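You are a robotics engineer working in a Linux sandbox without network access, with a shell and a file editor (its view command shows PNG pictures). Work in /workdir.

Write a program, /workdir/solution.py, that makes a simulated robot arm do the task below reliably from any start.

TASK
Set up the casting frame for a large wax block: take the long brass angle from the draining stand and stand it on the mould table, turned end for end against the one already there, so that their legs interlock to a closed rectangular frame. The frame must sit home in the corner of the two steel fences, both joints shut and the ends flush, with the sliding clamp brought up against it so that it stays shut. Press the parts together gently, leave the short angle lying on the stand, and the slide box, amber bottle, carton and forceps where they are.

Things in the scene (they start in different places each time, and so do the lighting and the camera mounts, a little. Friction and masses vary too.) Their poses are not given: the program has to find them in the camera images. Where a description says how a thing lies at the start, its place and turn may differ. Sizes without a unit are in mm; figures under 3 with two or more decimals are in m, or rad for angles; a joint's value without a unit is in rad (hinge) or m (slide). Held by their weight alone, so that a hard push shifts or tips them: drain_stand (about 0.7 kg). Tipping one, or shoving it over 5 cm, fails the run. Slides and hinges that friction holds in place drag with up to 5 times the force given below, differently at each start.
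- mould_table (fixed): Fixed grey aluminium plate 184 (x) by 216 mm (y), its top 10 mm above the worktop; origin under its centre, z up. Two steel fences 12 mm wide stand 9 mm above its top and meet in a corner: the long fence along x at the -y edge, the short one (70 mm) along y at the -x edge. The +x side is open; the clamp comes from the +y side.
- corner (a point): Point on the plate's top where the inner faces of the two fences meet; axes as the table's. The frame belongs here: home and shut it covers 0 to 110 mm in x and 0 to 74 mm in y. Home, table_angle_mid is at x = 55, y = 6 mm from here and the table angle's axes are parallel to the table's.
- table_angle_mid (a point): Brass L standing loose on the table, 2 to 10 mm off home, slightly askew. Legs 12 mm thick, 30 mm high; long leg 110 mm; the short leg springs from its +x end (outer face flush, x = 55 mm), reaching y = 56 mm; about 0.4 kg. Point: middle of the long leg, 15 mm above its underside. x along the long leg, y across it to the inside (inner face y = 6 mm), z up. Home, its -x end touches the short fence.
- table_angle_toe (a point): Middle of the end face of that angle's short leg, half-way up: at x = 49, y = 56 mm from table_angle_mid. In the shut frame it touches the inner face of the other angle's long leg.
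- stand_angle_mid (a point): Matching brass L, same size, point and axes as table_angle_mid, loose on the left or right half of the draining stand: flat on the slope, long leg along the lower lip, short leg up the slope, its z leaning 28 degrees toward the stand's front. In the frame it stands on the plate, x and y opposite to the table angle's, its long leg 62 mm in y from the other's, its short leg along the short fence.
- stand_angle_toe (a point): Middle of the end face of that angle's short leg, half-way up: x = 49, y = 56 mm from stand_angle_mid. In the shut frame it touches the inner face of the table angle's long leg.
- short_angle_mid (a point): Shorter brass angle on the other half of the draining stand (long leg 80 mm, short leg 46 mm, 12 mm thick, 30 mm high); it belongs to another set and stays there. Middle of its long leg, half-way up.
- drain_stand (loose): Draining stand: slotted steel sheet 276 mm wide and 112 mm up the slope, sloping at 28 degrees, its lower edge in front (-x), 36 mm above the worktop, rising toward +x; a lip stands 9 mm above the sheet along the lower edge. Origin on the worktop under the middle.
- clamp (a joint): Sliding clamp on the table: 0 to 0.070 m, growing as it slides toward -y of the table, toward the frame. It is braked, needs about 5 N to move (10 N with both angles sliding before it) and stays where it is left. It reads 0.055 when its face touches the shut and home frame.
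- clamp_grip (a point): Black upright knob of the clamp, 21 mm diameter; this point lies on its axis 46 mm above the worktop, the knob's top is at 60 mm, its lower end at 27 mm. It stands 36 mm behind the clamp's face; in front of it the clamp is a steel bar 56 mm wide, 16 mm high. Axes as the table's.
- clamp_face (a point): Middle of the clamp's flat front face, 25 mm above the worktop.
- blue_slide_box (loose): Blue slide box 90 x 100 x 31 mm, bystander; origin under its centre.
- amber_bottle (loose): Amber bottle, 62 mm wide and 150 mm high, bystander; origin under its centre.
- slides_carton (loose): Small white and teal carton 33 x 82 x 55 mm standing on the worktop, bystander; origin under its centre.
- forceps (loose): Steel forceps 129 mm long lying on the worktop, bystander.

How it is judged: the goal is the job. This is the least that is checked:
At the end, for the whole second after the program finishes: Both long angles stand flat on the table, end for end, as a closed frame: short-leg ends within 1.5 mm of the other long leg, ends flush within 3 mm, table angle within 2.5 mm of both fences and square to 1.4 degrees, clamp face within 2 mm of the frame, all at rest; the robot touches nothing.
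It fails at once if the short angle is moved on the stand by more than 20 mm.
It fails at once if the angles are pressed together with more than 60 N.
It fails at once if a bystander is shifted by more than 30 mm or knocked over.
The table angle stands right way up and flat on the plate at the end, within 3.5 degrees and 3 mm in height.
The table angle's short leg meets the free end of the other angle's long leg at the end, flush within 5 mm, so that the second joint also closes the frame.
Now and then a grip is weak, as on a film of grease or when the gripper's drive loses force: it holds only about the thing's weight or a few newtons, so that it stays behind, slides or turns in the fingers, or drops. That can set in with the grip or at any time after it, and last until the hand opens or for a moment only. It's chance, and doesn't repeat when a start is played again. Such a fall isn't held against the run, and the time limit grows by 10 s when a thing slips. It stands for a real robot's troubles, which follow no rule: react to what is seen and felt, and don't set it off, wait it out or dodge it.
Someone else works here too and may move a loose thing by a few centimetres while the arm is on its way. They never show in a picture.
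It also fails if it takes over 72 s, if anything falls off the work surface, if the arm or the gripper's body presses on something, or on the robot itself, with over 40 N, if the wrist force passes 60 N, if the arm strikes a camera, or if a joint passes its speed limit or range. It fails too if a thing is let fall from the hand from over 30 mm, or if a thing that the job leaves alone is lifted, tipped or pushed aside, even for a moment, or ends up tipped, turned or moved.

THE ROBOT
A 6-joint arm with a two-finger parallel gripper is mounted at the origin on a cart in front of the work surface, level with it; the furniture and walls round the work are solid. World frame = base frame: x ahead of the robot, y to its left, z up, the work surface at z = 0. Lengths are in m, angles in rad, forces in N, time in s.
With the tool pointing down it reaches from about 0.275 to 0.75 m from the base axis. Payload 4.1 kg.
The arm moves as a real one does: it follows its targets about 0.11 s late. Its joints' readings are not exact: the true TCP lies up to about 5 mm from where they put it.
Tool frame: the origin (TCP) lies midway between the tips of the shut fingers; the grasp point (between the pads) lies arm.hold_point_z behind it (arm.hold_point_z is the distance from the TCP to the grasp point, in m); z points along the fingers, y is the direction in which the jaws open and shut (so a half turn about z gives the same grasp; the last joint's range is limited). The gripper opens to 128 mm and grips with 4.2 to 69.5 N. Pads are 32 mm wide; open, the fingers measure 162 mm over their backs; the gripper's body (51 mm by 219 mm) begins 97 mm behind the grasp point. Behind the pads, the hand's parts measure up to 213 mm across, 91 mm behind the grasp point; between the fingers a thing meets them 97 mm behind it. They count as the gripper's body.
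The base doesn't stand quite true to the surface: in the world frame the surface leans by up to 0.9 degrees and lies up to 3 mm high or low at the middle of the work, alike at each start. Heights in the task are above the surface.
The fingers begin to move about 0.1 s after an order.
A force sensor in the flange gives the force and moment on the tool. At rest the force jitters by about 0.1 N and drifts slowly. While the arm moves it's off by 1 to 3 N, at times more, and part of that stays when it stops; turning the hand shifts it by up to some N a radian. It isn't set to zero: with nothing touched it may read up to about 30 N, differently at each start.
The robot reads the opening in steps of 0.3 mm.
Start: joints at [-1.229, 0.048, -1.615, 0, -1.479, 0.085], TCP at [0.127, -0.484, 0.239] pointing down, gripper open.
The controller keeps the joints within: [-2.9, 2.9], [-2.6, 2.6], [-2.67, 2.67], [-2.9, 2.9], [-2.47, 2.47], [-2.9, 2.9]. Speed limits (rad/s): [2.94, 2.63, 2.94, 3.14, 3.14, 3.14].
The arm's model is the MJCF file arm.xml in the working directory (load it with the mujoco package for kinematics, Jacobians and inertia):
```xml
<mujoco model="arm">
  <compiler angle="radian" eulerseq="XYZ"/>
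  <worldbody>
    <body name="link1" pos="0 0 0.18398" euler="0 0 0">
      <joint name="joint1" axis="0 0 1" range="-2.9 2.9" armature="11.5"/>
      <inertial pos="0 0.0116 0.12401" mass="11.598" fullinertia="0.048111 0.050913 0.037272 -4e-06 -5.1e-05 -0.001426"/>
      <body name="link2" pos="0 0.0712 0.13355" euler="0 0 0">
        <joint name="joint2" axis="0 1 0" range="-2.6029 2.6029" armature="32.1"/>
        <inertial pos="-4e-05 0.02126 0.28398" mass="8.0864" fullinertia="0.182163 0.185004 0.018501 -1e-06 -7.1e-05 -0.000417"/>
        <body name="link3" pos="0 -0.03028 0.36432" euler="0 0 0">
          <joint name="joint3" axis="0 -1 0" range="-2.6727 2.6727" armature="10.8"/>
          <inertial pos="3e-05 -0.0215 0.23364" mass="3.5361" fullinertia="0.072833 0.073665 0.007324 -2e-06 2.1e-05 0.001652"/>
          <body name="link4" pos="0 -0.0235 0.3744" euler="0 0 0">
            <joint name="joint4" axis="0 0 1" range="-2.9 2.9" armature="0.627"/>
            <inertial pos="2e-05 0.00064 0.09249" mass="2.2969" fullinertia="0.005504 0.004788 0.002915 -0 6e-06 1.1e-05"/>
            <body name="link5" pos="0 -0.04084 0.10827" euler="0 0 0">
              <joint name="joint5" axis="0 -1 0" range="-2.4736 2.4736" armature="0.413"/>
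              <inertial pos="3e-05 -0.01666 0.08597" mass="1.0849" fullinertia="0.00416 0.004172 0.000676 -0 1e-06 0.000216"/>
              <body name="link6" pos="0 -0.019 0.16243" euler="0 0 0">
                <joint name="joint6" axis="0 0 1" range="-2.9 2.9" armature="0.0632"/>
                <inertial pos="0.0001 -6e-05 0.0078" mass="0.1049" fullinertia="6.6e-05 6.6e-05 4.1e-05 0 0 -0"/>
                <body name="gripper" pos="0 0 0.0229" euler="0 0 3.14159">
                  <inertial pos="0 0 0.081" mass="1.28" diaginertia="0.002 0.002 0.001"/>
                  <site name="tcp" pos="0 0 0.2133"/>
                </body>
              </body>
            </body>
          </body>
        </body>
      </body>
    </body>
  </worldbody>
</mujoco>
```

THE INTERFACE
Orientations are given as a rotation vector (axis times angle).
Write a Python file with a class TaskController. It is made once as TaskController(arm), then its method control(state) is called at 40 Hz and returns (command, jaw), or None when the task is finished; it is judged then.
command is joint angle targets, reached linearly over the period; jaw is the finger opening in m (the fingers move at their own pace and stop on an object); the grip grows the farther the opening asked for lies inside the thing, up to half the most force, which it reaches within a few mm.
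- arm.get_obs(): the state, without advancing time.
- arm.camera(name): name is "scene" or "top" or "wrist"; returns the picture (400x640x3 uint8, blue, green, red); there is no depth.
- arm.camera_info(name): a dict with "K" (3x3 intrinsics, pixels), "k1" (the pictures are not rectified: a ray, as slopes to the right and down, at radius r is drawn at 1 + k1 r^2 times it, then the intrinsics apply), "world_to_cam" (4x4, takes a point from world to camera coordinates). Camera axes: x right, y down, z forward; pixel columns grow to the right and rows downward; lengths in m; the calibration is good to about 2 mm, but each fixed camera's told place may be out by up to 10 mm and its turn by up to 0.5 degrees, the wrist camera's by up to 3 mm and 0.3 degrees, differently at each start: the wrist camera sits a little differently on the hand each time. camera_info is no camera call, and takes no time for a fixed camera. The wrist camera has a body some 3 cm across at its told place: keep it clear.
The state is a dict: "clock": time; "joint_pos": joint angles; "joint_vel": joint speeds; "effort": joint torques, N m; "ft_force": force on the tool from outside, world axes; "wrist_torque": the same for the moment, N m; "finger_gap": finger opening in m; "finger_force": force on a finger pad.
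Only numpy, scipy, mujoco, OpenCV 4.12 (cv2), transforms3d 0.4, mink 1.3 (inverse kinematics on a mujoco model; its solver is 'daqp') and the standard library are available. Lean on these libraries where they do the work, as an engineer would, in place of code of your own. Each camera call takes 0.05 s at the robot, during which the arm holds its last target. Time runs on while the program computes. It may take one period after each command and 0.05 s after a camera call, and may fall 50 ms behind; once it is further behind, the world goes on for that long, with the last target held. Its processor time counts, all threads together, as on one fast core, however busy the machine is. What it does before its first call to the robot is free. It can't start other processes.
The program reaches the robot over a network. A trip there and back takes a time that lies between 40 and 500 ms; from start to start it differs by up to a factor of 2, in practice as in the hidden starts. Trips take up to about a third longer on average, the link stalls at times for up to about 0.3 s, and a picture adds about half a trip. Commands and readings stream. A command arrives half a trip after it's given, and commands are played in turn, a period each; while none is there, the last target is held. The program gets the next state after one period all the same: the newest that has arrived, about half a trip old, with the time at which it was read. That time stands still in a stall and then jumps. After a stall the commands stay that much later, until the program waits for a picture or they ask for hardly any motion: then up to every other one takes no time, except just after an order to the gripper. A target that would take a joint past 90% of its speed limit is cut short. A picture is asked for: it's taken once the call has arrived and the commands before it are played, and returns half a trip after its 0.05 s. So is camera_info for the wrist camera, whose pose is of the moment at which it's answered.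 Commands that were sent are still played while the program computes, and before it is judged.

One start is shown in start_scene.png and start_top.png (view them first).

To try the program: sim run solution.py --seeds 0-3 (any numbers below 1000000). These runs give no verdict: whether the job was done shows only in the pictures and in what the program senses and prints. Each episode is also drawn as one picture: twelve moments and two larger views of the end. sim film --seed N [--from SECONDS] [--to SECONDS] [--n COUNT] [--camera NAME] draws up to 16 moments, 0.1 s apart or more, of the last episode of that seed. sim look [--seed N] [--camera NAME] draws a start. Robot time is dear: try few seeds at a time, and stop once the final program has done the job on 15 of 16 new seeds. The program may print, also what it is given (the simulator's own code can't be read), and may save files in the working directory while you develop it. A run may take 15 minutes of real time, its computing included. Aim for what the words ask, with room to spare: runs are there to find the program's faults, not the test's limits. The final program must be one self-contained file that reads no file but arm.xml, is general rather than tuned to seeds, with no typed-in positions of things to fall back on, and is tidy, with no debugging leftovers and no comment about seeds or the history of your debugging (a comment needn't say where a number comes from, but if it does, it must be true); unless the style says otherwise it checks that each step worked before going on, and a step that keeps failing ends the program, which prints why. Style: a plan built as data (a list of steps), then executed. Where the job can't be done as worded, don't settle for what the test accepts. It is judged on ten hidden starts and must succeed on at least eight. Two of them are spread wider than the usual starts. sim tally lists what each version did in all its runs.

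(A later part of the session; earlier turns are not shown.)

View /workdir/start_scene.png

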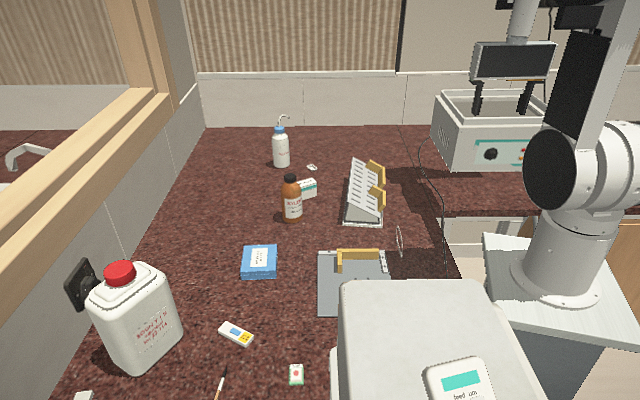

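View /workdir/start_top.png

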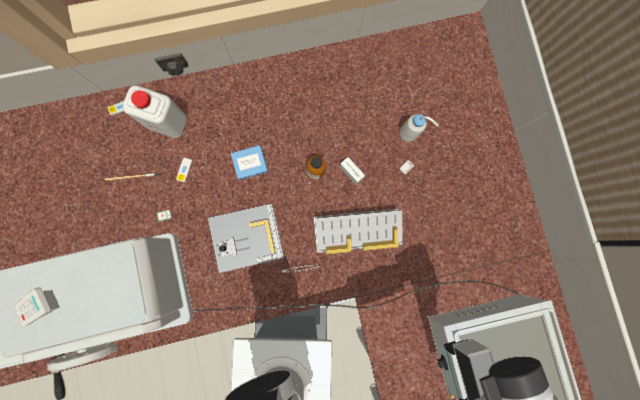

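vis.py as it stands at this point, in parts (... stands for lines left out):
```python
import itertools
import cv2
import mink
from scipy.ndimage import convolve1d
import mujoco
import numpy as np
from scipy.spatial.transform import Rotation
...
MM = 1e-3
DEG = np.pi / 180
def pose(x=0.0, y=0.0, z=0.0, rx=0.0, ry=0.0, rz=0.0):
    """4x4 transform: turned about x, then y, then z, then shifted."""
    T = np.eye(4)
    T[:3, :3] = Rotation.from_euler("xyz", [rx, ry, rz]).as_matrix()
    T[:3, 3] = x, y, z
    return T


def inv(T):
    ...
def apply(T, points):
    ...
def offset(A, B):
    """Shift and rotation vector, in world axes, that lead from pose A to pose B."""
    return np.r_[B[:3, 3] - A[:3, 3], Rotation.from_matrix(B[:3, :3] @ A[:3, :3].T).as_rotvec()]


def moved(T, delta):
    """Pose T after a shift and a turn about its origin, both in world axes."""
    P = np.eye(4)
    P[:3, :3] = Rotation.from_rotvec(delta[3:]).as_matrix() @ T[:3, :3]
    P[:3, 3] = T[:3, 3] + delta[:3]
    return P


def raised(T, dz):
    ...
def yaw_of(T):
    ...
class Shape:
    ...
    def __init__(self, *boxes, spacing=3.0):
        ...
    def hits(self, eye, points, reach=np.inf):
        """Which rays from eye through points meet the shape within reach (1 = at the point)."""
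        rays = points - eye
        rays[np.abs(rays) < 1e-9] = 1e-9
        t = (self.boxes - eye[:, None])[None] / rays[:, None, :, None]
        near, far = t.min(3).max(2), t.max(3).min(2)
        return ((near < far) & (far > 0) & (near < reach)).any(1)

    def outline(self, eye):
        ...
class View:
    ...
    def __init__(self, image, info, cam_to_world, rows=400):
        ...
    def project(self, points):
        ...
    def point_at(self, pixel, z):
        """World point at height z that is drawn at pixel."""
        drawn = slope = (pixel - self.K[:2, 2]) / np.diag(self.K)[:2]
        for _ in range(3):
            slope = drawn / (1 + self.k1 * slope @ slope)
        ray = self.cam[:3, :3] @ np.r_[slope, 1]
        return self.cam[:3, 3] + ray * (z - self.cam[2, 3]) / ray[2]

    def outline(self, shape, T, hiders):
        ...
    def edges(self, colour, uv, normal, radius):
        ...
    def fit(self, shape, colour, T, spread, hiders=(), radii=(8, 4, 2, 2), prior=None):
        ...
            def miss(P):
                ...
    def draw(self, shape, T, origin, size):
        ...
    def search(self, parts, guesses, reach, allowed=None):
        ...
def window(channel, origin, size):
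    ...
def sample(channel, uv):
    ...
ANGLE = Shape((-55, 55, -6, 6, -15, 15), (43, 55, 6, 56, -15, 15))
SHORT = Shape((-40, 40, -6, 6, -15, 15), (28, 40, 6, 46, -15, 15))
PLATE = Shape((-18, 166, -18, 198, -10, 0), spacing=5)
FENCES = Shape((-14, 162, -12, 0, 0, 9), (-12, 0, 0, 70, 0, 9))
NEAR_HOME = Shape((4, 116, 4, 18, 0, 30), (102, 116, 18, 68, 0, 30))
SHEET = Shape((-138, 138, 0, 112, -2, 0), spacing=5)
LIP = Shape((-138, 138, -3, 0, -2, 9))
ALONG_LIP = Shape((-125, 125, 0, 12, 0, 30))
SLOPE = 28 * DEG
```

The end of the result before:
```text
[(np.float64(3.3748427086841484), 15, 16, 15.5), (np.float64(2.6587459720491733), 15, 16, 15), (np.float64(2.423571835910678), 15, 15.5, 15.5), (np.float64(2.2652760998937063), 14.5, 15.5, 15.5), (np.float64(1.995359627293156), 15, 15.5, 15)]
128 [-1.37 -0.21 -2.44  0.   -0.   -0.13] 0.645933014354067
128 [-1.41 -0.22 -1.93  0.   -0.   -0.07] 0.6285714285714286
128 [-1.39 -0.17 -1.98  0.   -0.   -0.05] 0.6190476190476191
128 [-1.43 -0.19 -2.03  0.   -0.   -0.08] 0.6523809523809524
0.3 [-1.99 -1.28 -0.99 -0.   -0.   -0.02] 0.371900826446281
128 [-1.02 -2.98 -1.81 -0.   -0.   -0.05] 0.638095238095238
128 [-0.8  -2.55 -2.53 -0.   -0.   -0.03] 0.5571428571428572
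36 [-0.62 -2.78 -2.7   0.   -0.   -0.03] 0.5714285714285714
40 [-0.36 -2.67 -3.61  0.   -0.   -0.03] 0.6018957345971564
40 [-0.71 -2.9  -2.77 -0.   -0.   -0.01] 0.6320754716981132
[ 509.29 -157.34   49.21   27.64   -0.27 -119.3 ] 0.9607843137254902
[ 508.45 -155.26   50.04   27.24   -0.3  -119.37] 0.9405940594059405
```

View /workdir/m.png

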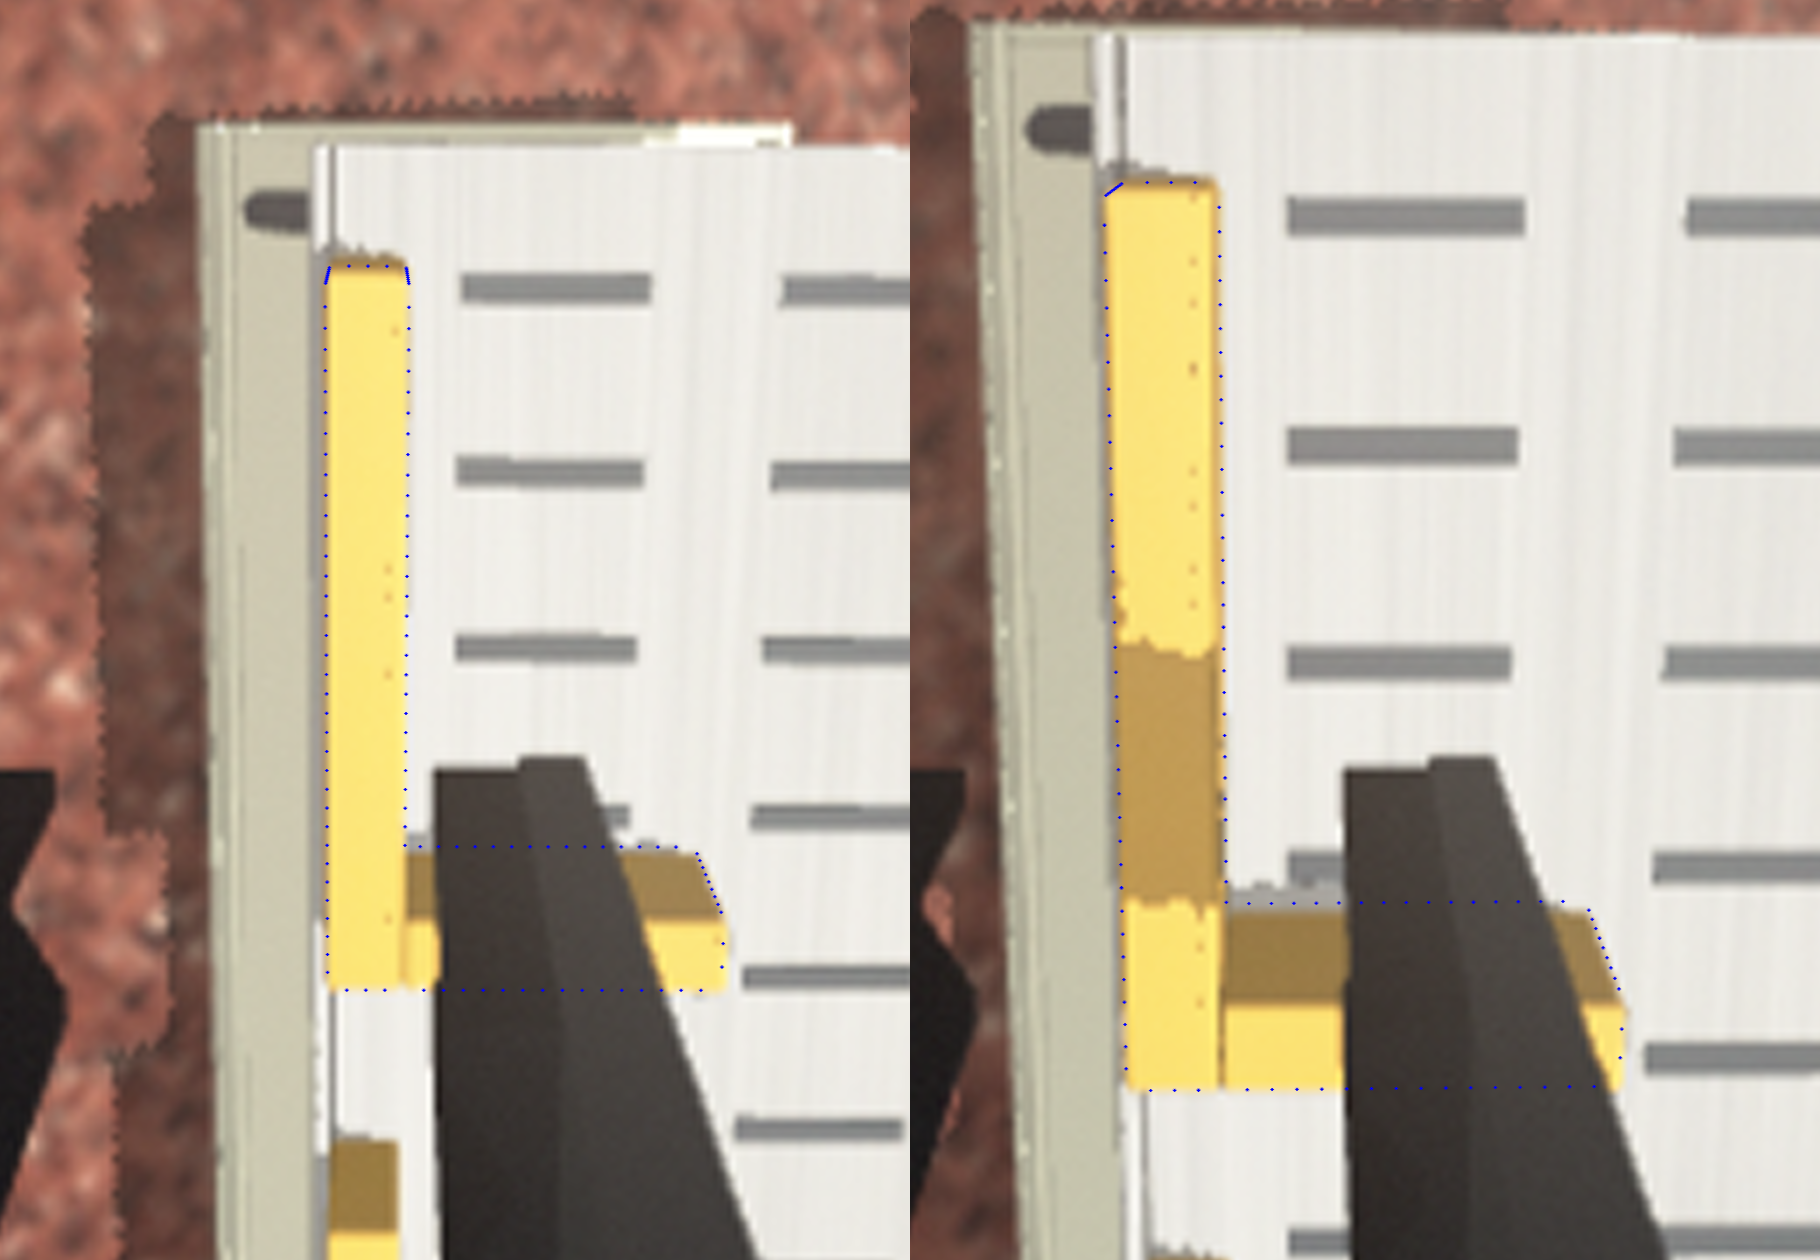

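```bash
cd /workdir; cat > solution.py <<'E'
"""Set up the casting frame: seat the table angle, add the long angle from the stand, clamp them.

The job is the list PLAN at the end of the file. Each step is a generator that yields once per
control period and raises StepFailed if its check fails; the plan then resumes at the step named
for that case.

Things are found by laying their known outlines on the pictures: roughly in the top camera, finely
in the wrist camera. The arm gives way by about 1 mm per 4 N, so parts are pressed home by aiming a
little beyond the measured contact. That bounds the force however slow the network is.
"""
import itertools
from collections import Counter, namedtuple

import cv2
import mink
import mujoco
import numpy as np
from scipy.ndimage import convolve1d
from scipy.spatial.transform import Rotation

cv2.setNumThreads(1)

MM = 1e-3
DEG = np.pi / 180
PERIOD = 0.025


class StepFailed(Exception):
    """A step's check failed; the message says why."""


# ------------------------------------------------------------------ geometry

def pose(x=0.0, y=0.0, z=0.0, rx=0.0, ry=0.0, rz=0.0):
    """4x4 transform: turned about x, then y, then z, then shifted."""
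    T = np.eye(4)
    T[:3, :3] = Rotation.from_euler("xyz", [rx, ry, rz]).as_matrix()
    T[:3, 3] = x, y, z
    return T


inv = np.linalg.inv


def apply(T, points):
    return np.asarray(points) @ T[:3, :3].T + T[:3, 3]


def offset(A, B):
    """Shift and rotation vector, in world axes, that lead from pose A to pose B."""
    return np.r_[B[:3, 3] - A[:3, 3], Rotation.from_matrix(B[:3, :3] @ A[:3, :3].T).as_rotvec()]


def moved(T, delta):
    """Pose T after a shift and a turn about its origin, both in world axes."""
    P = np.eye(4)
    P[:3, :3] = Rotation.from_rotvec(delta[3:]).as_matrix() @ T[:3, :3]
    P[:3, 3] = T[:3, 3] + delta[:3]
    return P


def turned(T, angle):
    return moved(T, np.r_[np.zeros(5), angle])


def at_height(T, z):
    return pose(z=z - T[2, 3]) @ T


def yaw_of(T):
    return np.arctan2(T[1, 0], T[0, 0])


def tilt_of(T):
    return np.arccos(np.clip(T[2, 2], -1, 1))


def spread(shift, height, tilt, turn):
    """How far a pose may be off, in mm and degrees, as one value per degree of freedom."""
    return np.r_[shift * MM, shift * MM, height * MM, tilt * DEG, tilt * DEG, turn * DEG]


class Shape:
    """Union of boxes, each given as (x0, x1, y0, y1, z0, z1) in mm, with points along its edges."""

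    def __init__(self, *boxes, spacing=3.0):
        self.boxes = np.array(boxes, float).reshape(-1, 3, 2) * MM
        self.corners = np.array([list(itertools.product(*box)) for box in self.boxes])
        unit, edges = np.eye(3), []
        for box, k, i, j in itertools.product(self.boxes, range(3), (0, 1), (0, 1)):
            a, b = (k + 1) % 3, (k + 2) % 3
            count = max(2, int((box[k, 1] - box[k, 0]) / MM / spacing))
            for s in np.linspace(*box[k], count + 1)[1:-1]:
                point = s * unit[k] + box[a, i] * unit[a] + box[b, j] * unit[b]
                edges.append((point, unit[k], (2 * i - 1) * unit[a], (2 * j - 1) * unit[b]))
        self.points, self.along, self.face_a, self.face_b = np.array(edges).transpose(1, 0, 2)

    def contains(self, points, margin):
        p = points[:, None]
        return ((p > self.boxes[..., 0] - margin) & (p < self.boxes[..., 1] + margin)).all(2).any()

    def hits(self, eye, points, reach=np.inf):
        """Which rays from eye through points meet the shape within reach (1 = at the point)."""
        rays = points - eye
        rays[np.abs(rays) < 1e-9] = 1e-9
        t = (self.boxes - eye[:, None])[None] / rays[:, None, :, None]
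        near, far = t.min(3).max(2), t.max(3).min(2)
        return ((near < far) & (far > 0) & (near < reach)).any(1)

    def outline(self, eye):
        """Points on the outline seen from eye, their tangents, and directions away from the shape."""
        sight = eye - self.points
        on = ((sight * self.face_a).sum(1) > 0) != ((sight * self.face_b).sum(1) > 0)
        points, along = self.points[on], self.along[on]
        out = np.cross(along, sight[on])
        side = np.sign((out * (self.face_a + self.face_b)[on]).sum(1))
        out *= (side / np.linalg.norm(out, axis=1))[:, None]
        free = ~self.hits(eye, points + 1.5 * MM * out)
        return points[free], along[free], out[free]


class Cylinder:
    """Upright cylinder, sizes in mm, that can be looked for like a Shape."""

    def __init__(self, radius, z0, z1):
        a = np.arange(0, 360, 6) * DEG
        self.out = np.c_[np.cos(a), np.sin(a), 0 * a]
        self.rims = [(radius * self.out + (0, 0, z)) * MM for z in (z0, z1)]
        self.corners = np.vstack(self.rims)[None]

    def outline(self, eye):
        """As seen from above: the near half of the lower rim and the far half of the upper one."""
        near = ((eye - self.rims[0]) * self.out).sum(1) > 0
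        return np.where(near[:, None], *self.rims), np.cross(self.out, (0, 0, 1)), self.out


def fingers(gap):
    """The two fingers in the tool frame: a pad and a back each."""
    h = gap / MM / 2
    return Shape((-15, 15, h, h + 9, -54, 0), (-16, 16, h + 9, h + 15.5, -90, 0),
                 (-15, 15, -h - 9, -h, -54, 0), (-16, 16, -h - 15.5, -h - 9, -90, 0))


# The angles, about the middle of the long leg.
ANGLE = Shape((-55, 55, -6, 6, -15, 15), (43, 55, 6, 56, -15, 15))
BALANCE_X = 15 * MM
THICKNESS = 12 * MM

# The mould table, about the corner of its fences.
PLATE = Shape((-18, 166, -18, 198, -10, 0), spacing=5)
PLATE_TOP = 10 * MM
FENCES = Shape((-14, 162, -12, 0, 0, 9), (-12, 0, 0, 70, 0, 9))
NEAR_HOME = Shape((4, 116, 4, 18, 0, 30), (102, 116, 18, 68, 0, 30))
HOME = {"table": pose(55 * MM, 6 * MM, 15 * MM), "long": pose(55 * MM, 68 * MM, 15 * MM, rz=np.pi)}

# The clamp, about the point of the plate under its knob.
KNOB = Cylinder(10.5, 17, 49)
CLAMP = Shape((-28, 28, -36, -24, 0, 23), (-23, 23, -24, 12, 0, 18), (-11, 11, -11, 11, 0, 50))
KNOB_X = 55 * MM
KNOB_RADIUS = 10.5 * MM
KNOB_TO_FACE = 36 * MM

# The stand, about the point of the worktop under the middle of its lip, x along the lip.
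ON_SLOPE = pose(z=36 * MM, rx=28 * DEG)
SHEET = Shape((-138, 138, 0, 112, -2, 0), spacing=5)
LIP = Shape((-138, 138, -3, 0, -2, 9))
ALONG_LIP = Shape((-125, 125, 0, 12, 0, 30))
STAND_ROOM = Shape((-155, 155, -18, 110, 0, 92))

# The hand.
DOWN = pose(rx=np.pi)
JAW_WIDE = 128 * MM
JAW_GRIP = 6 * MM
WRIST_ROWS = 292            # below this row the wrist camera sees only the hand
JOINT_RANGE = np.array([2.9, 2.6, 2.67, 2.9, 2.47, 2.9]) - 0.03
JOINT_SPEED = 1.7
BUMP_FORCE = 20.0

TRAVEL_Z = 0.22             # fingertips above the bottles
CARRY_Z = (0.067, 0.125)    # middle of the carried angle: above the table angle, above the stand
PRESS = 2.2 * MM            # how far beyond contact the hand aims to seat a part
GOOD_FIT = 0.6              # share of an outline that must lie on the picture's edges


# ------------------------------------------------------------------ vision

class View:
    """A picture and its camera model."""

    def __init__(self, image, lens, cam_to_world):
        self.K, self.k1, self.cam = lens["K"], lens["k1"], cam_to_world
        b, g, r = cv2.split(image.astype(np.float32))
        self.size = np.array(b.shape[::-1])
        self.contrast = {"brass": g - b, "steel": b, "black": g - 2 * r}
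        self.mask = {
            "brass": np.float32((g - b > 0.22 * (g + 10)) & (g > 0.72 * r) & (g > 45)),
            "steel": np.float32((np.abs(r - b) < 0.2 * r) & (np.abs(r - g) < 0.13 * r) & (b > 50)),
            "black": np.clip(1.5 - r / 70, 0, 1),
        }

    def project(self, points):
        p = (points - self.cam[:3, 3]) @ self.cam[:3, :3]
        s = p[..., :2] / np.maximum(p[..., 2:], 0.02)
        s = s * (1 + self.k1 * np.minimum((s * s).sum(-1, keepdims=True), 4))
        return s * np.diag(self.K)[:2] + self.K[:2, 2]

    def point_at(self, pixel, z):
        """World point at height z that is drawn at pixel."""
        drawn = slope = (pixel - self.K[:2, 2]) / np.diag(self.K)[:2]
        for _ in range(3):
            slope = drawn / (1 + self.k1 * slope @ slope)
        ray = self.cam[:3, :3] @ np.r_[slope, 1]
        return self.cam[:3, 3] + ray * (z - self.cam[2, 3]) / ray[2]

    def draw(self, shape, T, origin, size):
        """Silhouette of a shape within the window of the picture that has this origin and size."""
        canvas = np.zeros(size[::-1], np.uint8)
        for corners in self.project(apply(T, shape.corners)) - origin:
            cv2.fillConvexPoly(canvas, cv2.convexHull(np.int32(corners * 16)), 1, shift=4)
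        return canvas

    def ignore_angle(self, T):
        """Keep searches from finding the angle that is known to be at T."""
        known = cv2.dilate(self.draw(ANGLE, T, 0, self.size), np.ones((3, 3), np.uint8))
        self.mask["brass"][known > 0] = 0

    def search(self, parts, guesses, reach):
        """Slide each guessed pose level by up to reach; returns (score, pose) pairs, best first.

        parts: the (shape, colour, weight) that make up the thing.
        """
        found = []
        for T in guesses:
            middle = apply(T, parts[0][0].corners.mean((0, 1)))
            scale = self.K[0, 0] / abs(self.cam[:3, 2] @ (middle - self.cam[:3, 3]))
            rim, slack = int(np.clip(12 * MM * scale, 3, 12)), int(reach * scale)
            uv = np.vstack([self.project(apply(T, shape.corners)).reshape(-1, 2) for shape, _, _ in parts])
            origin = np.int32(uv.min(0)) - rim - 1
            size = np.int32(uv.max(0)) + rim + 2 - origin
            score = 0
            for shape, colour, weight in parts:
                inside = self.draw(shape, T, origin, size)
                ring = cv2.dilate(inside, np.ones((2 * rim + 1,) * 2, np.uint8)) - inside
                kernel = np.float32(inside / inside.sum() - ring / ring.sum())
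                area = cv2.warpAffine(self.mask[colour], np.c_[np.eye(2), slack - origin],
                                      (size + 2 * slack).tolist(), flags=cv2.INTER_NEAREST)
                score = score + weight * cv2.matchTemplate(area, kernel, cv2.TM_CCORR)
            _, best, _, at = cv2.minMaxLoc(score)
            shift = self.point_at(self.project(middle) + at - slack, middle[2]) - middle
            found.append((best, pose(*shift) @ T))
        return sorted(found, key=lambda item: -item[0])

    def outline(self, shape, T, hiders):
        """Visible outline of a shape at pose T: points in its own axes, pixels, outward normals."""
        eye = self.cam[:3, 3]
        points, along, out = shape.outline(apply(inv(T), eye))
        uv = self.project(apply(T, points))
        tangent = self.project(apply(T, points + MM * along)) - uv
        outward = self.project(apply(T, points + MM * out)) - uv
        normal = tangent[:, ::-1] * (1, -1) / (np.linalg.norm(tangent, axis=1, keepdims=True) + 1e-9)
        normal *= np.sign((normal * outward).sum(1, keepdims=True))
        keep = (uv > 3).all(1) & (uv < self.size - 4).all(1)
        for (other, place), side in itertools.product(hiders, (-1.5 * MM, 1.5 * MM)):
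            beside = apply(inv(place) @ T, points + side * out)
            keep &= ~other.hits(apply(inv(place), eye), beside, reach=0.995)
        return points[keep], uv[keep], normal[keep]

    def edges(self, colour, uv, normal, radius):
        """Distance along each normal to where the colour ends, and whether that edge is clear."""
        steps = np.arange(-radius - 2, radius + 2.1, 0.5)
        line = uv[:, None] + steps[:, None] * normal[:, None]
        beside = (normal[:, ::-1] * (1, -1))[:, None]
        profile = np.mean([cv2.remap(self.contrast[colour], np.float32(line + k * beside), None,
                                     cv2.INTER_LINEAR, borderMode=cv2.BORDER_REPLICATE)
                           for k in (-1, 0, 1)], axis=0)
        drop = profile[:, :-2] - profile[:, 2:]
        peak = 3 + np.argmax(drop[:, 3:-3] * (1 - 0.4 * (steps[4:-4] / radius) ** 2), axis=1)
        around = peak[:, None] + np.arange(-3, 4)
        drop = np.take_along_axis(drop, around, 1)
        weight = np.maximum(drop - 0.25 * drop[:, 3:4], 1e-6)
        return (weight * steps[1:-1][around]).sum(1) / weight.sum(1), drop[:, 3] > 10

    def fit(self, shape, colour, T, leeway, hiders=(), prior=None, radii=(6, 4, 2, 2)):
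        """Pose near T that lays the outline on the picture's edges, and the share of it that fits.

        leeway: the spread of the pose about prior (or T). hiders: (shape, pose) that may cover it.
        """
        prior = T if prior is None else prior
        for radius in radii:
            points, uv, normal = self.outline(shape, T, hiders)
            if len(points) < 20:
                return T, 0.0
            distance, clear = self.edges(colour, uv, normal, radius)
            target = uv + distance[:, None] * normal

            def miss(P):
                return ((self.project(apply(P, points)) - target) * normal).sum(1)

            error = miss(T)
            J = np.stack([miss(moved(T, 1e-4 * e)) - error for e in np.eye(6)], 1) / 1e-4 * leeway
            drift, step = offset(prior, T) / leeway, np.zeros(6)
            for scale in np.geomspace(radius, max(0.5, radius / 4), 4):
                w = clear / (1 + ((error + J @ step) / scale) ** 2) ** 2
                step = -np.linalg.solve(J.T * w @ J + np.eye(6), J.T @ (w * error) + drift)
            T = moved(T, step * leeway)
        return T, np.mean(clear & (np.abs(miss(T)) < 1.0))

    def locate(self, shape, colour, guesses, reach, leeway, hiders=(), tries=1):
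        """Search, then fit the most likely poses; returns the best pose and its share that fits."""
        fits = [self.fit(shape, colour, T, leeway, hiders)
                for _, T in self.search([(shape, colour, 1)], guesses, reach)[:tries]]
        return max(fits, key=lambda item: item[1])


# ------------------------------------------------------------------ motion

class Robot:
    """Holds the commands (q, jaw) and the newest state. Its motions are generators."""

    def __init__(self, arm):
        self.config = mink.Configuration(mujoco.MjModel.from_xml_path("arm.xml"))
        self.task = mink.FrameTask("tcp", "site", position_cost=1.0, orientation_cost=0.3)
        self.arm = arm
        self.state = arm.get_obs()
        self.q = np.array(self.state["joint_pos"])
        self.jaw = JAW_WIDE
        self.lens = arm.camera_info("wrist")
        self.mount = inv(self.fk(self.q)) @ inv(self.lens["world_to_cam"])

    def fk(self, q):
        self.config.update(q)
        return self.config.get_transform_frame_to_world("tcp", "site").as_matrix()

    def ik(self, T, q):
        self.config.update(q)
        self.task.set_target(mink.SE3.from_matrix(T))
        for _ in range(40):
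            step = mink.solve_ik(self.config, [self.task], 1.0, "daqp", damping=1e-6, limits=[])
            size = np.abs(step).max()
            self.config.integrate_inplace(step, 0.3 / max(size, 0.3))
            if size < 2e-3 and (np.abs(self.config.q) < JOINT_RANGE).all():
                return self.config.q
        raise StepFailed(f"the arm can't reach {T[:3, 3].round(3)} as needed")

    @property
    def target(self):
        return self.fk(self.q)

    @property
    def tcp(self):
        return self.fk(self.state["joint_pos"])

    @property
    def hand(self):
        """The fingers as a (shape, pose)."""
        return fingers(self.state["finger_gap"]), self.tcp

    @property
    def holding(self):
        return self.state["finger_gap"] > 0.75 * THICKNESS

    def move(self, *legs, blend=0.3, force=BUMP_FORCE, until=None):
        """Follow straight legs, each (pose, speed), with corners rounded over blend seconds.

        Stops early once until() holds. Backs off and fails if the force changes by more than force.
        """
        q = self.q
        times, knots = [0.0], [np.r_[q, self.target[:3, 3]]]
        for goal, speed in legs:
            heading = np.arctan2(goal[1, 3], goal[0, 3])
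            q = self.ik(goal, np.r_[heading, q[1:5], (heading - yaw_of(goal) + np.pi) % (2 * np.pi) - np.pi])
            knots.append(np.r_[q, goal[:3, 3]])
            change = knots[-1] - knots[-2]
            times.append(times[-1] + max(np.linalg.norm(change[6:]) / speed, PERIOD,
                                         np.abs(change[:6]).max() / min(JOINT_SPEED, 6 * speed)))
        half = int(blend / PERIOD) // 2
        ticks = np.arange(-half, times[-1] / PERIOD + half + 1) * PERIOD
        kernel = np.hanning(2 * half + 3)
        path = np.stack([np.interp(ticks, times, column) for column in np.transpose(knots)], 1)
        unloaded, trail = self.state["ft_force"], []
        for row in convolve1d(path, kernel / kernel.sum(), axis=0, mode="nearest"):
            if np.linalg.norm(self.state["ft_force"] - unloaded) > force:
                for self.q in trail[:-40:-1]:
                    yield
                raise StepFailed("the hand met something on its way")
            if until and until():
                return
            T = self.fk(row[:6])
            T[:3, 3] = row[6:]
            trail.append(self.q)
            self.q = self.ik(T, row[:6])
            yield

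    def travel(self, goal):
        """Go to goal, by way of the travel height unless it is near."""
        here = self.target
        near = np.linalg.norm(goal[:2, 3] - here[:2, 3]) < 0.1
        top = max(here[2, 3], goal[2, 3]) if near else max(TRAVEL_Z, here[2, 3] + 0.03)
        yield from self.move((at_height(here, top), 0.35), (at_height(goal, min(top, TRAVEL_Z)), 0.5),
                             (goal, 0.3), blend=0.45)

    def hold(self, seconds):
        for _ in range(round(seconds / PERIOD)):
            yield

    def set_jaw(self, opening):
        """Order an opening and wait for as long as the fingers take to get there."""
        seconds = 0.25 + abs(opening - self.jaw) / 0.36
        self.jaw = opening
        yield from self.hold(seconds)

    def settle(self):
        """Wait until the state shows the outcome of all commands given so far."""
        yield from self.hold(0.3)
        self.arm.camera_info("wrist")
        self.state = self.arm.get_obs()

    def look(self):
        yield from self.hold(0.3)
        image = self.arm.camera("wrist")
        self.state = self.arm.get_obs()
        return View(image[:WRIST_ROWS], self.lens, self.tcp @ self.mount)


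# ------------------------------------------------------------------ the job

class Job:
    """What is known of the scene, and the steps of the plan."""

    def __init__(self, robot):
        self.robot = robot
        self.table = None       # pose of the fences' corner
        self.stand = None
        self.angles = {}        # poses of the "table" and the "long" angle
        self.knob_y = None
        self.grip = None        # pose of the hand on the angle that it holds
        self.lost = False       # the long angle is only known to be somewhere near its last pose

    # ---- what is known

    def clamp_pose(self):
        return self.table @ pose(KNOB_X, self.knob_y)

    def on_stand(self, T):
        return STAND_ROOM.contains(apply(inv(self.stand), [T[:3, 3]]), 0) and T[2, 3] > 0.04

    def on_table(self, name):
        """Whether the angle stands on the plate, within the fences."""
        T = inv(self.table) @ self.angles[name]
        return abs(T[2, 3] - 15 * MM) < 4 * MM and tilt_of(T) < 4 * DEG and 0 < T[1, 3] < 0.2 and 0 < T[0, 3] < 0.17

    def off_home(self, name):
        """Largest distances in x and in y of the angle's corners from their places in the frame."""
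        shift = apply(inv(self.table) @ self.angles[name], ANGLE.corners) - apply(HOME[name], ANGLE.corners)
        return np.abs(shift).max((0, 1))[:2]

    def is_home(self, name):
        return self.on_table(name) and (self.off_home(name) < (1.3 * MM, 1.3 * MM)).all()

    def obstacles(self, name):
        """Everything known but the named angle, as (shape, pose)."""
        slope = self.stand @ ON_SLOPE
        things = [(PLATE, self.table), (FENCES, self.table), (CLAMP, self.clamp_pose()), (SHEET, slope), (LIP, slope)]
        return things + [(ANGLE, T) for other, T in self.angles.items() if other != name]

    # ---- measuring

    def measure_table(self, view, hiders=(), reach=12 * MM):
        table, share = view.locate(PLATE, "steel", [self.table], reach, spread(10, 5, 1, 3),
                                   [(FENCES, self.table), self.robot.hand, *hiders])
        if share < GOOD_FIT:
            raise StepFailed("the mould table's outline isn't clear in the wrist picture")
        self.table = table

    def measure_on_plate(self, view, name, hiders=()):
        """Measure an angle that stands on the plate, near its last pose; returns whether it does."""
        last = inv(self.table) @ self.angles[name]
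        guess = self.table @ pose(*last[:2, 3], 15 * MM, rz=yaw_of(last))
        hiders = [*self.obstacles(name)[1:], self.robot.hand, *hiders]
        for reach, turns in ((8 * MM, [0]), (50 * MM, range(-30, 31, 6))):
            T, share = view.locate(ANGLE, "brass", [turned(guess, a * DEG) for a in turns], reach,
                                   spread(10, 0.5, 0.2, 4), hiders)
            if share > GOOD_FIT and abs(yaw_of(inv(guess) @ T)) < 40 * DEG:
                self.angles[name] = T
                return True
        return False

    def measure_knob(self, view):
        guess = self.table @ pose(KNOB_X, 135 * MM)
        found = view.search([(KNOB, "black", 1)], [guess], 40 * MM)[0][1]
        start = self.table @ pose(KNOB_X, (inv(self.table) @ found)[1, 3])
        T, share = view.fit(KNOB, "black", start, spread(3, 0.1, 0.01, 0.01), radii=(4, 2, 2))
        x, self.knob_y, _ = apply(inv(self.table), T[:3, 3])
        if share < 0.4 or abs(x - KNOB_X) > 4 * MM:
            raise StepFailed("the clamp's knob isn't to be seen")

    def view_table(self):
        """Take the picture that shows the whole mould table."""
        self.robot.jaw = JAW_WIDE
        yield from self.robot.travel(self.table @ pose(15 * MM, 75 * MM, 100 * MM) @ DOWN)
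        return (yield from self.robot.look())

    def inspect(self, *names):
        """Measure the table, the clamp and the named angles on it."""
        view = yield from self.view_table()
        self.measure_table(view)
        self.measure_knob(view)
        for name in names:
            if not self.measure_on_plate(view, name):
                self.lost |= name == "long"
                raise StepFailed(f"the {name} angle doesn't stand on the plate")
            view.ignore_angle(self.angles[name])

    # ---- handling an angle

    def choose_grip(self, name, along):
        """A hand pose on the long leg, and an opening, for which the fingers meet nothing."""
        things = self.obstacles(name)
        for up, x, opening in itertools.product((-1.5, 2, 5), (0, -10, 10, -20, -30), (34, 26, 19)):
            grip = pose(min(along + x * MM, 22 * MM), 0, up * MM, rz=np.pi * (name == "long")) @ DOWN
            points = apply(self.angles[name] @ grip, fingers(opening * MM).points)
            if points[:, 2].min() > 5 * MM and not any(
                    shape.contains(apply(inv(T), points), 1.5 * MM) for shape, T in things):
                return grip, opening * MM
        raise StepFailed(f"there is no room for the fingers on the {name} angle")

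    def grasp(self, name, along, measure):
        """Grip an angle, after measure(view) has confirmed its place from just above it."""
        robot = self.robot
        for _ in range(4):
            self.grip, robot.jaw = self.choose_grip(name, along)
            above = self.angles[name] @ self.grip @ pose(z=-38 * MM)
            yield from robot.move((above, 0.25))
            if not measure((yield from robot.look())):
                raise StepFailed(f"the {name} angle is no longer under the hand")
            shift = (inv(above) @ self.angles[name] @ self.grip)[:2, 3]
            if np.linalg.norm(shift) < 6 * MM:
                break
        else:
            raise StepFailed(f"the {name} angle keeps moving")
        goal = self.angles[name] @ self.grip
        yield from robot.move((goal @ pose(z=-24 * MM), 0.08), (goal, 0.06), force=14)
        yield from robot.hold(0.1)
        yield from robot.set_jaw(JAW_GRIP)
        yield from robot.settle()
        if abs(robot.state["finger_gap"] - THICKNESS) > 2 * MM:
            yield from self.release()
            raise StepFailed(f"the fingers didn't close on the {name} angle")

    def release(self):
        yield from self.robot.set_jaw(24 * MM)
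        yield from self.robot.move((self.robot.target @ pose(z=-35 * MM), 0.15), force=np.inf)

    def hand_at(self, name, dx, dy, dz=0.0):
        """Hand pose that holds the gripped angle this far from its place in the frame."""
        return self.table @ pose(dx, dy, dz) @ HOME[name] @ self.grip

    def press_home(self, name):
        """Slide the gripped angle into the corner, press it there lightly and let go."""
        yield from self.robot.move((self.hand_at(name, 1.5 * MM, 1.5 * MM), 0.04),
                                   (self.hand_at(name, -PRESS, -PRESS), 0.012), force=35)
        yield from self.robot.hold(0.2)
        self.angles[name] = self.table @ HOME[name]
        yield from self.release()

    def seat(self, name):
        """Bring an angle that stands on the plate home."""
        def measure(view):
            self.measure_table(view)
            return self.measure_on_plate(view, name)

        yield from self.grasp(name, -18 * MM if name == "table" else BALANCE_X, measure)
        yield from self.press_home(name)

    def route(self, start):
        """Poses that take the carried angle from start to above its place, as low as is free."""
        def level(T, z):
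            return pose(*T[:2, 3], z, rz=yaw_of(T))

        def free(poses):
            things = [(STAND_ROOM, self.stand), (CLAMP, self.clamp_pose())]
            for A, B in itertools.pairwise(poses):
                for s in np.linspace(0, 1, 15):
                    points = apply(moved(A, s * offset(A, B)), ANGLE.points[::4])
                    if any(shape.contains(apply(inv(T), points), 5 * MM) for shape, T in things):
                        return False
            return True

        low, high = CARRY_Z
        lifted = start @ pose(z=20 * MM)
        end = self.table @ pose(5 * MM, 5 * MM, low - PLATE_TOP - 15 * MM) @ HOME["long"]
        clear = level(lifted, max(low, lifted[2, 3]))
        if self.on_stand(start):
            clear = self.stand @ pose((inv(self.stand) @ start)[0, 3], -90 * MM, low)
        side = np.sign((inv(self.stand) @ end)[0, 3])
        for way in ([clear, end], [clear, self.stand @ pose(side * 0.24, -90 * MM, low), end]):
            if free(way):
                return [lifted, *way]
        return [lifted, level(lifted, high), at_height(end, high), end]

    # ---- the steps

    def survey(self):
        """Find the table, the stand and the long angle roughly, in the top camera."""
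        arm = self.robot.arm
        lens = arm.camera_info("top")
        view = View(arm.camera("top"), lens, inv(lens["world_to_cam"]))
        middle = view.point_at(view.size / 2, 0)
        turns = [pose(*middle, rz=a * DEG) for a in range(0, 360, 10)]
        level = spread(10, 0.1, 0.01, 6)

        score, table = view.search([(PLATE, "steel", 1), (NEAR_HOME, "brass", 0.5)],
                                   [T @ pose(-74 * MM, -90 * MM, PLATE_TOP) for T in turns], 0.42)[0]
        if score < 0.6:
            raise StepFailed("the mould table isn't in the top picture")
        self.table, _ = view.fit(PLATE, "steel", table, level, radii=(5, 3, 2))
        self.angles["table"] = self.table @ pose(5 * MM, 5 * MM) @ HOME["table"]

        score, slope = view.search([(SHEET, "steel", 1), (ALONG_LIP, "brass", 0.5)],
                                   [T @ pose(y=-50 * MM) @ ON_SLOPE for T in turns], 0.42)[0]
        if score < 0.5:
            raise StepFailed("the draining stand isn't in the top picture")
        self.stand = slope @ inv(ON_SLOPE)
        guesses = [turned(slope @ pose(x * MM, 6 * MM, 15 * MM), a * DEG) for x in (-69, 69) for a in (-5, 0, 5)]
        self.angles["long"] = view.search([(ANGLE, "brass", 1)], guesses, 30 * MM)[0][1]
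        yield

    def calibrate(self):
        """Correct the wrist camera's told place by the fingertips it sees, then measure the table."""
        robot = self.robot
        view = yield from self.view_table()
        view.cam = robot.mount
        seen, share = view.fit(fingers(JAW_WIDE), "black", np.eye(4), spread(3, 3, 0.05, 0.3))
        if share < 0.3:
            raise StepFailed("the fingertips aren't clear in the wrist picture")
        robot.mount = inv(seen) @ robot.mount
        view.cam = robot.tcp @ robot.mount
        self.measure_table(view, reach=35 * MM)
        self.measure_knob(view)
        self.angles["table"] = self.table @ pose(5 * MM, 5 * MM) @ HOME["table"]
        if not self.measure_on_plate(view, "table"):
            raise StepFailed("there is no angle on the mould table")

    def seat_table_angle(self):
        if not self.is_home("table"):
            yield from self.seat("table")

    def check_table_angle(self):
        yield from self.inspect("table")
        if not self.is_home("table"):
            raise StepFailed(f"the table angle is {(self.off_home('table') / MM).round(1)} mm off home")

    def find_long_angle(self):
        """Measure the long angle where it was last seen or, if it is lost, look for it round there."""
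        robot, last = self.robot, self.angles["long"]
        robot.jaw = JAW_WIDE
        if not self.lost:
            yield from robot.travel(last @ pose(30 * MM, 0, 100 * MM, rz=np.pi) @ DOWN)
            view = yield from robot.look()
            view.ignore_angle(self.angles["table"])
            T, share = view.locate(ANGLE, "brass", [turned(last, a * DEG) for a in range(-24, 25, 6)],
                                   70 * MM, spread(10, 4, 1, 4), [robot.hand], tries=2)
            if share < GOOD_FIT:
                self.lost = True
                raise StepFailed("the long angle isn't where it was")
            self.stand = T @ pose(-(inv(self.stand) @ last)[0, 3], -6 * MM, -15 * MM) @ inv(ON_SLOPE)
        else:
            heading = np.arctan2(last[1, 3], last[0, 3])
            yield from robot.travel(pose(*last[:2, 3], 0.17, rz=heading) @ pose(-0.07) @ DOWN)
            view = yield from robot.look()
            self.measure_on_plate(view, "table")
            view.ignore_angle(self.angles["table"])
            slope = at_height(pose(*last[:2, 3], rx=28 * DEG, rz=yaw_of(self.stand)), 0.06)
            rests = (pose(*last[:2, 3], 0.02), slope)
            guesses = [rest @ pose(rz=a * DEG) for rest in rests for a in range(0, 360, 12)]
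            T, share = view.locate(ANGLE, "brass", guesses, 0.13, spread(15, 15, 10, 8), [robot.hand], tries=6)
            if share < GOOD_FIT or tilt_of(T) > 45 * DEG:
                raise StepFailed("the long angle isn't to be seen standing right way up")
        self.angles["long"] = T

    def pick_long_angle(self):
        def measure(view):
            last = self.angles["long"]
            view.ignore_angle(self.angles["table"])
            T, share = view.locate(ANGLE, "brass", [turned(last, a * DEG) for a in (-8, 0, 8)], 45 * MM,
                                   spread(10, 6, 4, 4) if self.lost else spread(10, 3, 1, 4),
                                   [*self.obstacles("long"), self.robot.hand], tries=2)
            if share > GOOD_FIT:
                if self.on_stand(last) and not self.lost:
                    self.stand = T @ inv(last) @ self.stand
                self.angles["long"] = T
            return share > GOOD_FIT

        yield from self.grasp("long", BALANCE_X, measure)

    def carry_long_angle(self):
        """Carry the angle to above its place and measure how it now sits in the hand."""
        robot = self.robot
        lifted, *way = self.route(self.angles["long"])
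        self.lost = True
        yield from robot.move((lifted @ self.grip, 0.06), *[(T @ self.grip, 0.22) for T in way],
                              until=lambda: not robot.holding)
        view = (yield from robot.look()) if robot.holding else None
        self.angles["long"] = robot.tcp @ inv(self.grip)
        if not robot.holding:
            raise StepFailed("the long angle slipped out of the hand")

        held = (ANGLE, self.angles["long"])
        self.measure_table(view, [held])
        self.measure_on_plate(view, "table", [held])
        view.ignore_angle(self.angles["table"])
        hand = robot.hand[0], np.eye(4)
        view.cam = robot.mount
        expected = inv(self.grip)
        guesses = [pose(ry=a * DEG) @ expected for a in range(-30, 31, 10)]
        leeway = np.r_[10 * MM, 0.5 * MM, 5 * MM, 0.5 * DEG, 5 * DEG, 0.5 * DEG]
        T, share = view.fit(ANGLE, "brass", expected, leeway, [hand])
        self.grip = inv(T)

    def place_long_angle(self):
        gap = 3.5 * MM + self.off_home("table")[1]
        yield from self.robot.move((self.hand_at("long", 4 * MM, gap, 33 * MM), 0.1),
                                   (self.hand_at("long", 4 * MM, gap, 8 * MM), 0.08),
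                                   (self.hand_at("long", 4 * MM, gap), 0.03))
        yield from self.press_home("long")
        self.lost = False

    def check_frame(self):
        yield from self.inspect("table", "long")

    def square_frame(self):
        for name in ("table", "long"):
            if not self.is_home(name):
                message = f"the {name} angle was {(self.off_home(name) / MM).round(1)} mm off home"
                yield from self.seat(name)
                raise StepFailed(message)

    def close_clamp(self):
        """Push the knob with one finger of the open hand, which keeps the hand's body over the plate."""
        robot = self.robot

        def pushing(knob_y, z=35 * MM):
            return self.table @ pose(KNOB_X + 8 * MM, knob_y + KNOB_RADIUS - JAW_WIDE / 2, z) @ DOWN

        def reading():
            pad_y = apply(inv(self.table), robot.tcp[:3, 3])[1] + JAW_WIDE / 2
            return pad_y - KNOB_RADIUS, robot.state["ft_force"] @ self.table[:3, 1]

        shut = apply(inv(self.table) @ self.angles["long"], (0, -THICKNESS / 2, 0))[1] + KNOB_TO_FACE
        behind = self.knob_y + 6 * MM
        yield from robot.move((pushing(behind, 62 * MM), 0.2), (pushing(behind), 0.08))
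        free = robot.state["ft_force"] @ self.table[:3, 1]
        aim = shut + 1.5 * MM
        yield from robot.move((pushing(aim), 0.03), force=45)
        yield from robot.settle()
        at, drag = reading()
        step = at - shut + 1.5 * MM
        for _ in range(5):
            aim -= step
            yield from robot.move((pushing(aim), 0.012), blend=0.15)
            yield from robot.settle()
            before, (at, force) = at, reading()
            print("clamp", (np.array([shut, aim, before, at]) / MM).round(2), drag - free, force - free)
            if (force - drag > 4 and before - at < step - 0.8 * MM) or force - free > 40:
                break
            step = 1.5 * MM
        yield from robot.move((pushing(at + 5 * MM), 0.04), (pushing(at + 5 * MM, 65 * MM), 0.15), force=np.inf)

    def check_result(self):
        yield from self.inspect("table", "long")
        for name in ("table", "long"):
            if not self.is_home(name):
                raise StepFailed(f"the {name} angle is {(self.off_home(name) / MM).round(1)} mm off home")
        gap = self.knob_y - KNOB_TO_FACE - apply(inv(self.table) @ self.angles["long"], (0, -THICKNESS / 2, 0))[1]
        if gap > 1.2 * MM:
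            raise StepFailed(f"the clamp is {gap / MM:.1f} mm short of the frame")


Step = namedtuple("Step", "action resume_at tries")

PLAN = [
    Step(Job.survey, resume_at=Job.survey, tries=3),
    Step(Job.calibrate, resume_at=Job.calibrate, tries=3),
    Step(Job.seat_table_angle, resume_at=Job.check_table_angle, tries=3),
    Step(Job.check_table_angle, resume_at=Job.seat_table_angle, tries=4),
    Step(Job.find_long_angle, resume_at=Job.find_long_angle, tries=4),
    Step(Job.pick_long_angle, resume_at=Job.find_long_angle, tries=4),
    Step(Job.carry_long_angle, resume_at=Job.find_long_angle, tries=4),
    Step(Job.place_long_angle, resume_at=Job.find_long_angle, tries=3),
    Step(Job.check_frame, resume_at=Job.find_long_angle, tries=3),
    Step(Job.square_frame, resume_at=Job.check_frame, tries=5),
    Step(Job.close_clamp, resume_at=Job.check_result, tries=3),
    Step(Job.check_result, resume_at=Job.close_clamp, tries=3),
]


class TaskController:
    def __init__(self, arm):
        self.robot = Robot(arm)
        self.job = Job(self.robot)
        self.running = self.execute(PLAN)

    def execute(self, plan):
        failures, index = Counter(), 0
        while index < len(plan):
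            step = plan[index]
            try:
                yield from step.action(self.job)
                index += 1
            except StepFailed as reason:
                failures[step] += 1
                print(f"{self.robot.state['clock']:.1f} s, {step.action.__name__}: {reason}")
                if failures[step] >= step.tries:
                    print(f"Giving up: {step.action.__name__} failed {step.tries} times.")
                    return
                index = [s.action for s in plan].index(step.resume_at)
        print(f"{self.robot.state['clock']:.1f} s: the frame is home, shut and clamped.")

    def control(self, state):
        self.robot.state = state
        try:
            next(self.running)
        except StopIteration:
            return None
        return self.robot.q, self.robot.jaw
E
cat > devtail.py <<'E'

# ---------------- development wrapper
import pickle, time, os
np.set_printoptions(precision=2, suppress=True, linewidth=160)
def show(T): return np.r_[T[:3,3]*1000,Rotation.from_matrix(T[:3,:3]).as_euler('xyz',degrees=True)].round(2)
REC=[]; LOG=[]; FITS=[]
_vi=View.__init__
def vi(s,image,lens,cam):
    _vi(s,image,lens,cam); s.fits=[]; REC.append(dict(im=image,lens=lens,cam=cam,fits=s.fits,tag=TAG[0],st=ROB[0].state,mount=ROB[0].mount))
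View.__init__=vi
_fit=View.fit
def fit(s,shape,colour,T,*a,**k):
    P,q=_fit(s,shape,colour,T,*a,**k)
    nm={id(ANGLE):'angle',id(PLATE):'plate',id(KNOB):'knob'}.get(id(shape),'fingers')
    s.fits.append((nm,P,q,s.cam,s.outline(shape,P,a[1] if len(a)>1 else ())[1]))
    if VERBOSE: print('     fit',nm,show(P),'%.2f'%q)
    return P,q
View.fit=fit
TAG=['']; ROB=[None]; VERBOSE=False
def wrap(f):
    def g(job):
        TAG[0]=f.__name__
        try: yield from f(job)
        finally:
            if job.knob_y is not None and f.__name__ in('calibrate','check_table_angle','check_frame','check_result','carry_long_angle','find_long_angle','pick_long_angle'):
                t=inv(job.table); n=f.__name__; sh=' '.join('%s%.2f'%(x[0][0],x[2]) for x in REC[-1]['fits'])
                if n=='calibrate': o=('fingers',show(REC[-1]['fits'][0][1])[[0,1,2,5]],'table',show(job.table),'A',show(t@job.angles['table'])[[0,1,5]],'knob %.1f'%(job.knob_y*1e3))
                elif n=='check_table_angle': o=('A',show(t@job.angles['table'])[[0,1,5]])
                elif n.startswith('check'): o=('A',show(t@job.angles['table'])[[0,1,5]],'B',show(t@job.angles['long']@pose(rz=np.pi))[[0,1,5]],'knob %.1f'%(job.knob_y*1e3))
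                elif n.startswith('carry'): o=('inhand',show(pose(rx=np.pi)@inv(job.grip)@pose(rz=np.pi)))
                else: o=('B',show(job.angles['long']))
                print('  [%.1f]'%job.robot.state['clock'],n,*o,sh)
    g.__name__=f.__name__; return g
W={s.action:wrap(s.action) for s in PLAN}
PLAN[:]=[Step(W[s.action],W[s.resume_at],*s[2:]) for s in PLAN]
_TC=TaskController
class TaskController(_TC):
    def __init__(s,arm):
        _TC.__init__(s,arm); ROB[0]=s.robot; print('  first trip %.2f'%arm.get_obs()['clock']); s.name='/workdir/d/run_%d.pkl'%(time.time()*1000%1e9); s.n=0
    def control(s,st):
        s.n+=1
        try: out=_TC.control(s,st)
        except Exception:
            import traceback; print(traceback.format_exc()); out=None
        LOG.append((TAG[0],st,s.robot.q.copy(),s.robot.jaw))
        if out is None or (st['clock']>68 and s.n%80==0): pickle.dump((REC,LOG,s.job.table),open(s.name,'wb'))
        if out is None: print('  log',s.name)
        return out
E
cat > go.sh <<'E'
#!/bin/bash
cd /workdir; cat solution.py devtail.py $2 > dev.py; sim run dev.py --seeds $1
E
chmod +x go.sh; ./go.sh 2
```

```text
seed 2: ran (30.04 s, 0.39 s of it while the program computed)
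  peaks (forces smoothed over 0.04 s; joint_speed as a share of its limit): {'wrist_N': 18.11, 'joint_speed': 0.57}
  printed:
      first trip 0.03
      [3.3] calibrate fingers [-1.53 -0.52 -1.93  0.03] table [482.75  32.9    7.1   -0.44  -0.13 -14.69] A [62.56 10.57 -2.03] knob 161.3 f0.70 p1.00 k0.58 a1.00
      [9.4] check_table_angle A [55.57  5.9   0.22] p1.00 k0.60 a1.00
      [12.1] find_long_angle B [ 425.55 -337.13   51.67   26.22   -0.82 -128.64] a1.00 a1.00
      [14.8] pick_long_angle B [ 426.08 -336.74   52.5    26.71   -1.1  -128.73] a0.78 a0.78
      [18.2] carry_long_angle inhand [15.81  0.14 -1.44  0.26  1.33  0.05] p0.99 a0.98 a0.69
      [22.2] check_frame A [55.26  5.78 -0.09] B [55.08 68.46  0.11] knob 161.1 p1.00 k0.58 a0.99 a0.99
    clamp [110.46 107.34 113.59 110.38] 8.133653237108394 15.285859826358319
      [28.6] check_result A [54.93  6.03  0.02] B [54.89 68.36 -0.03] knob 109.8 p1.00 k0.62 a0.98 a0.85
    28.6 s: the frame is home, shut and clamped.
      log /workdir/d/run_224583528.pkl
seed 2 drawn, picture: /workdir/pics/film_4_2.png
1 run
```

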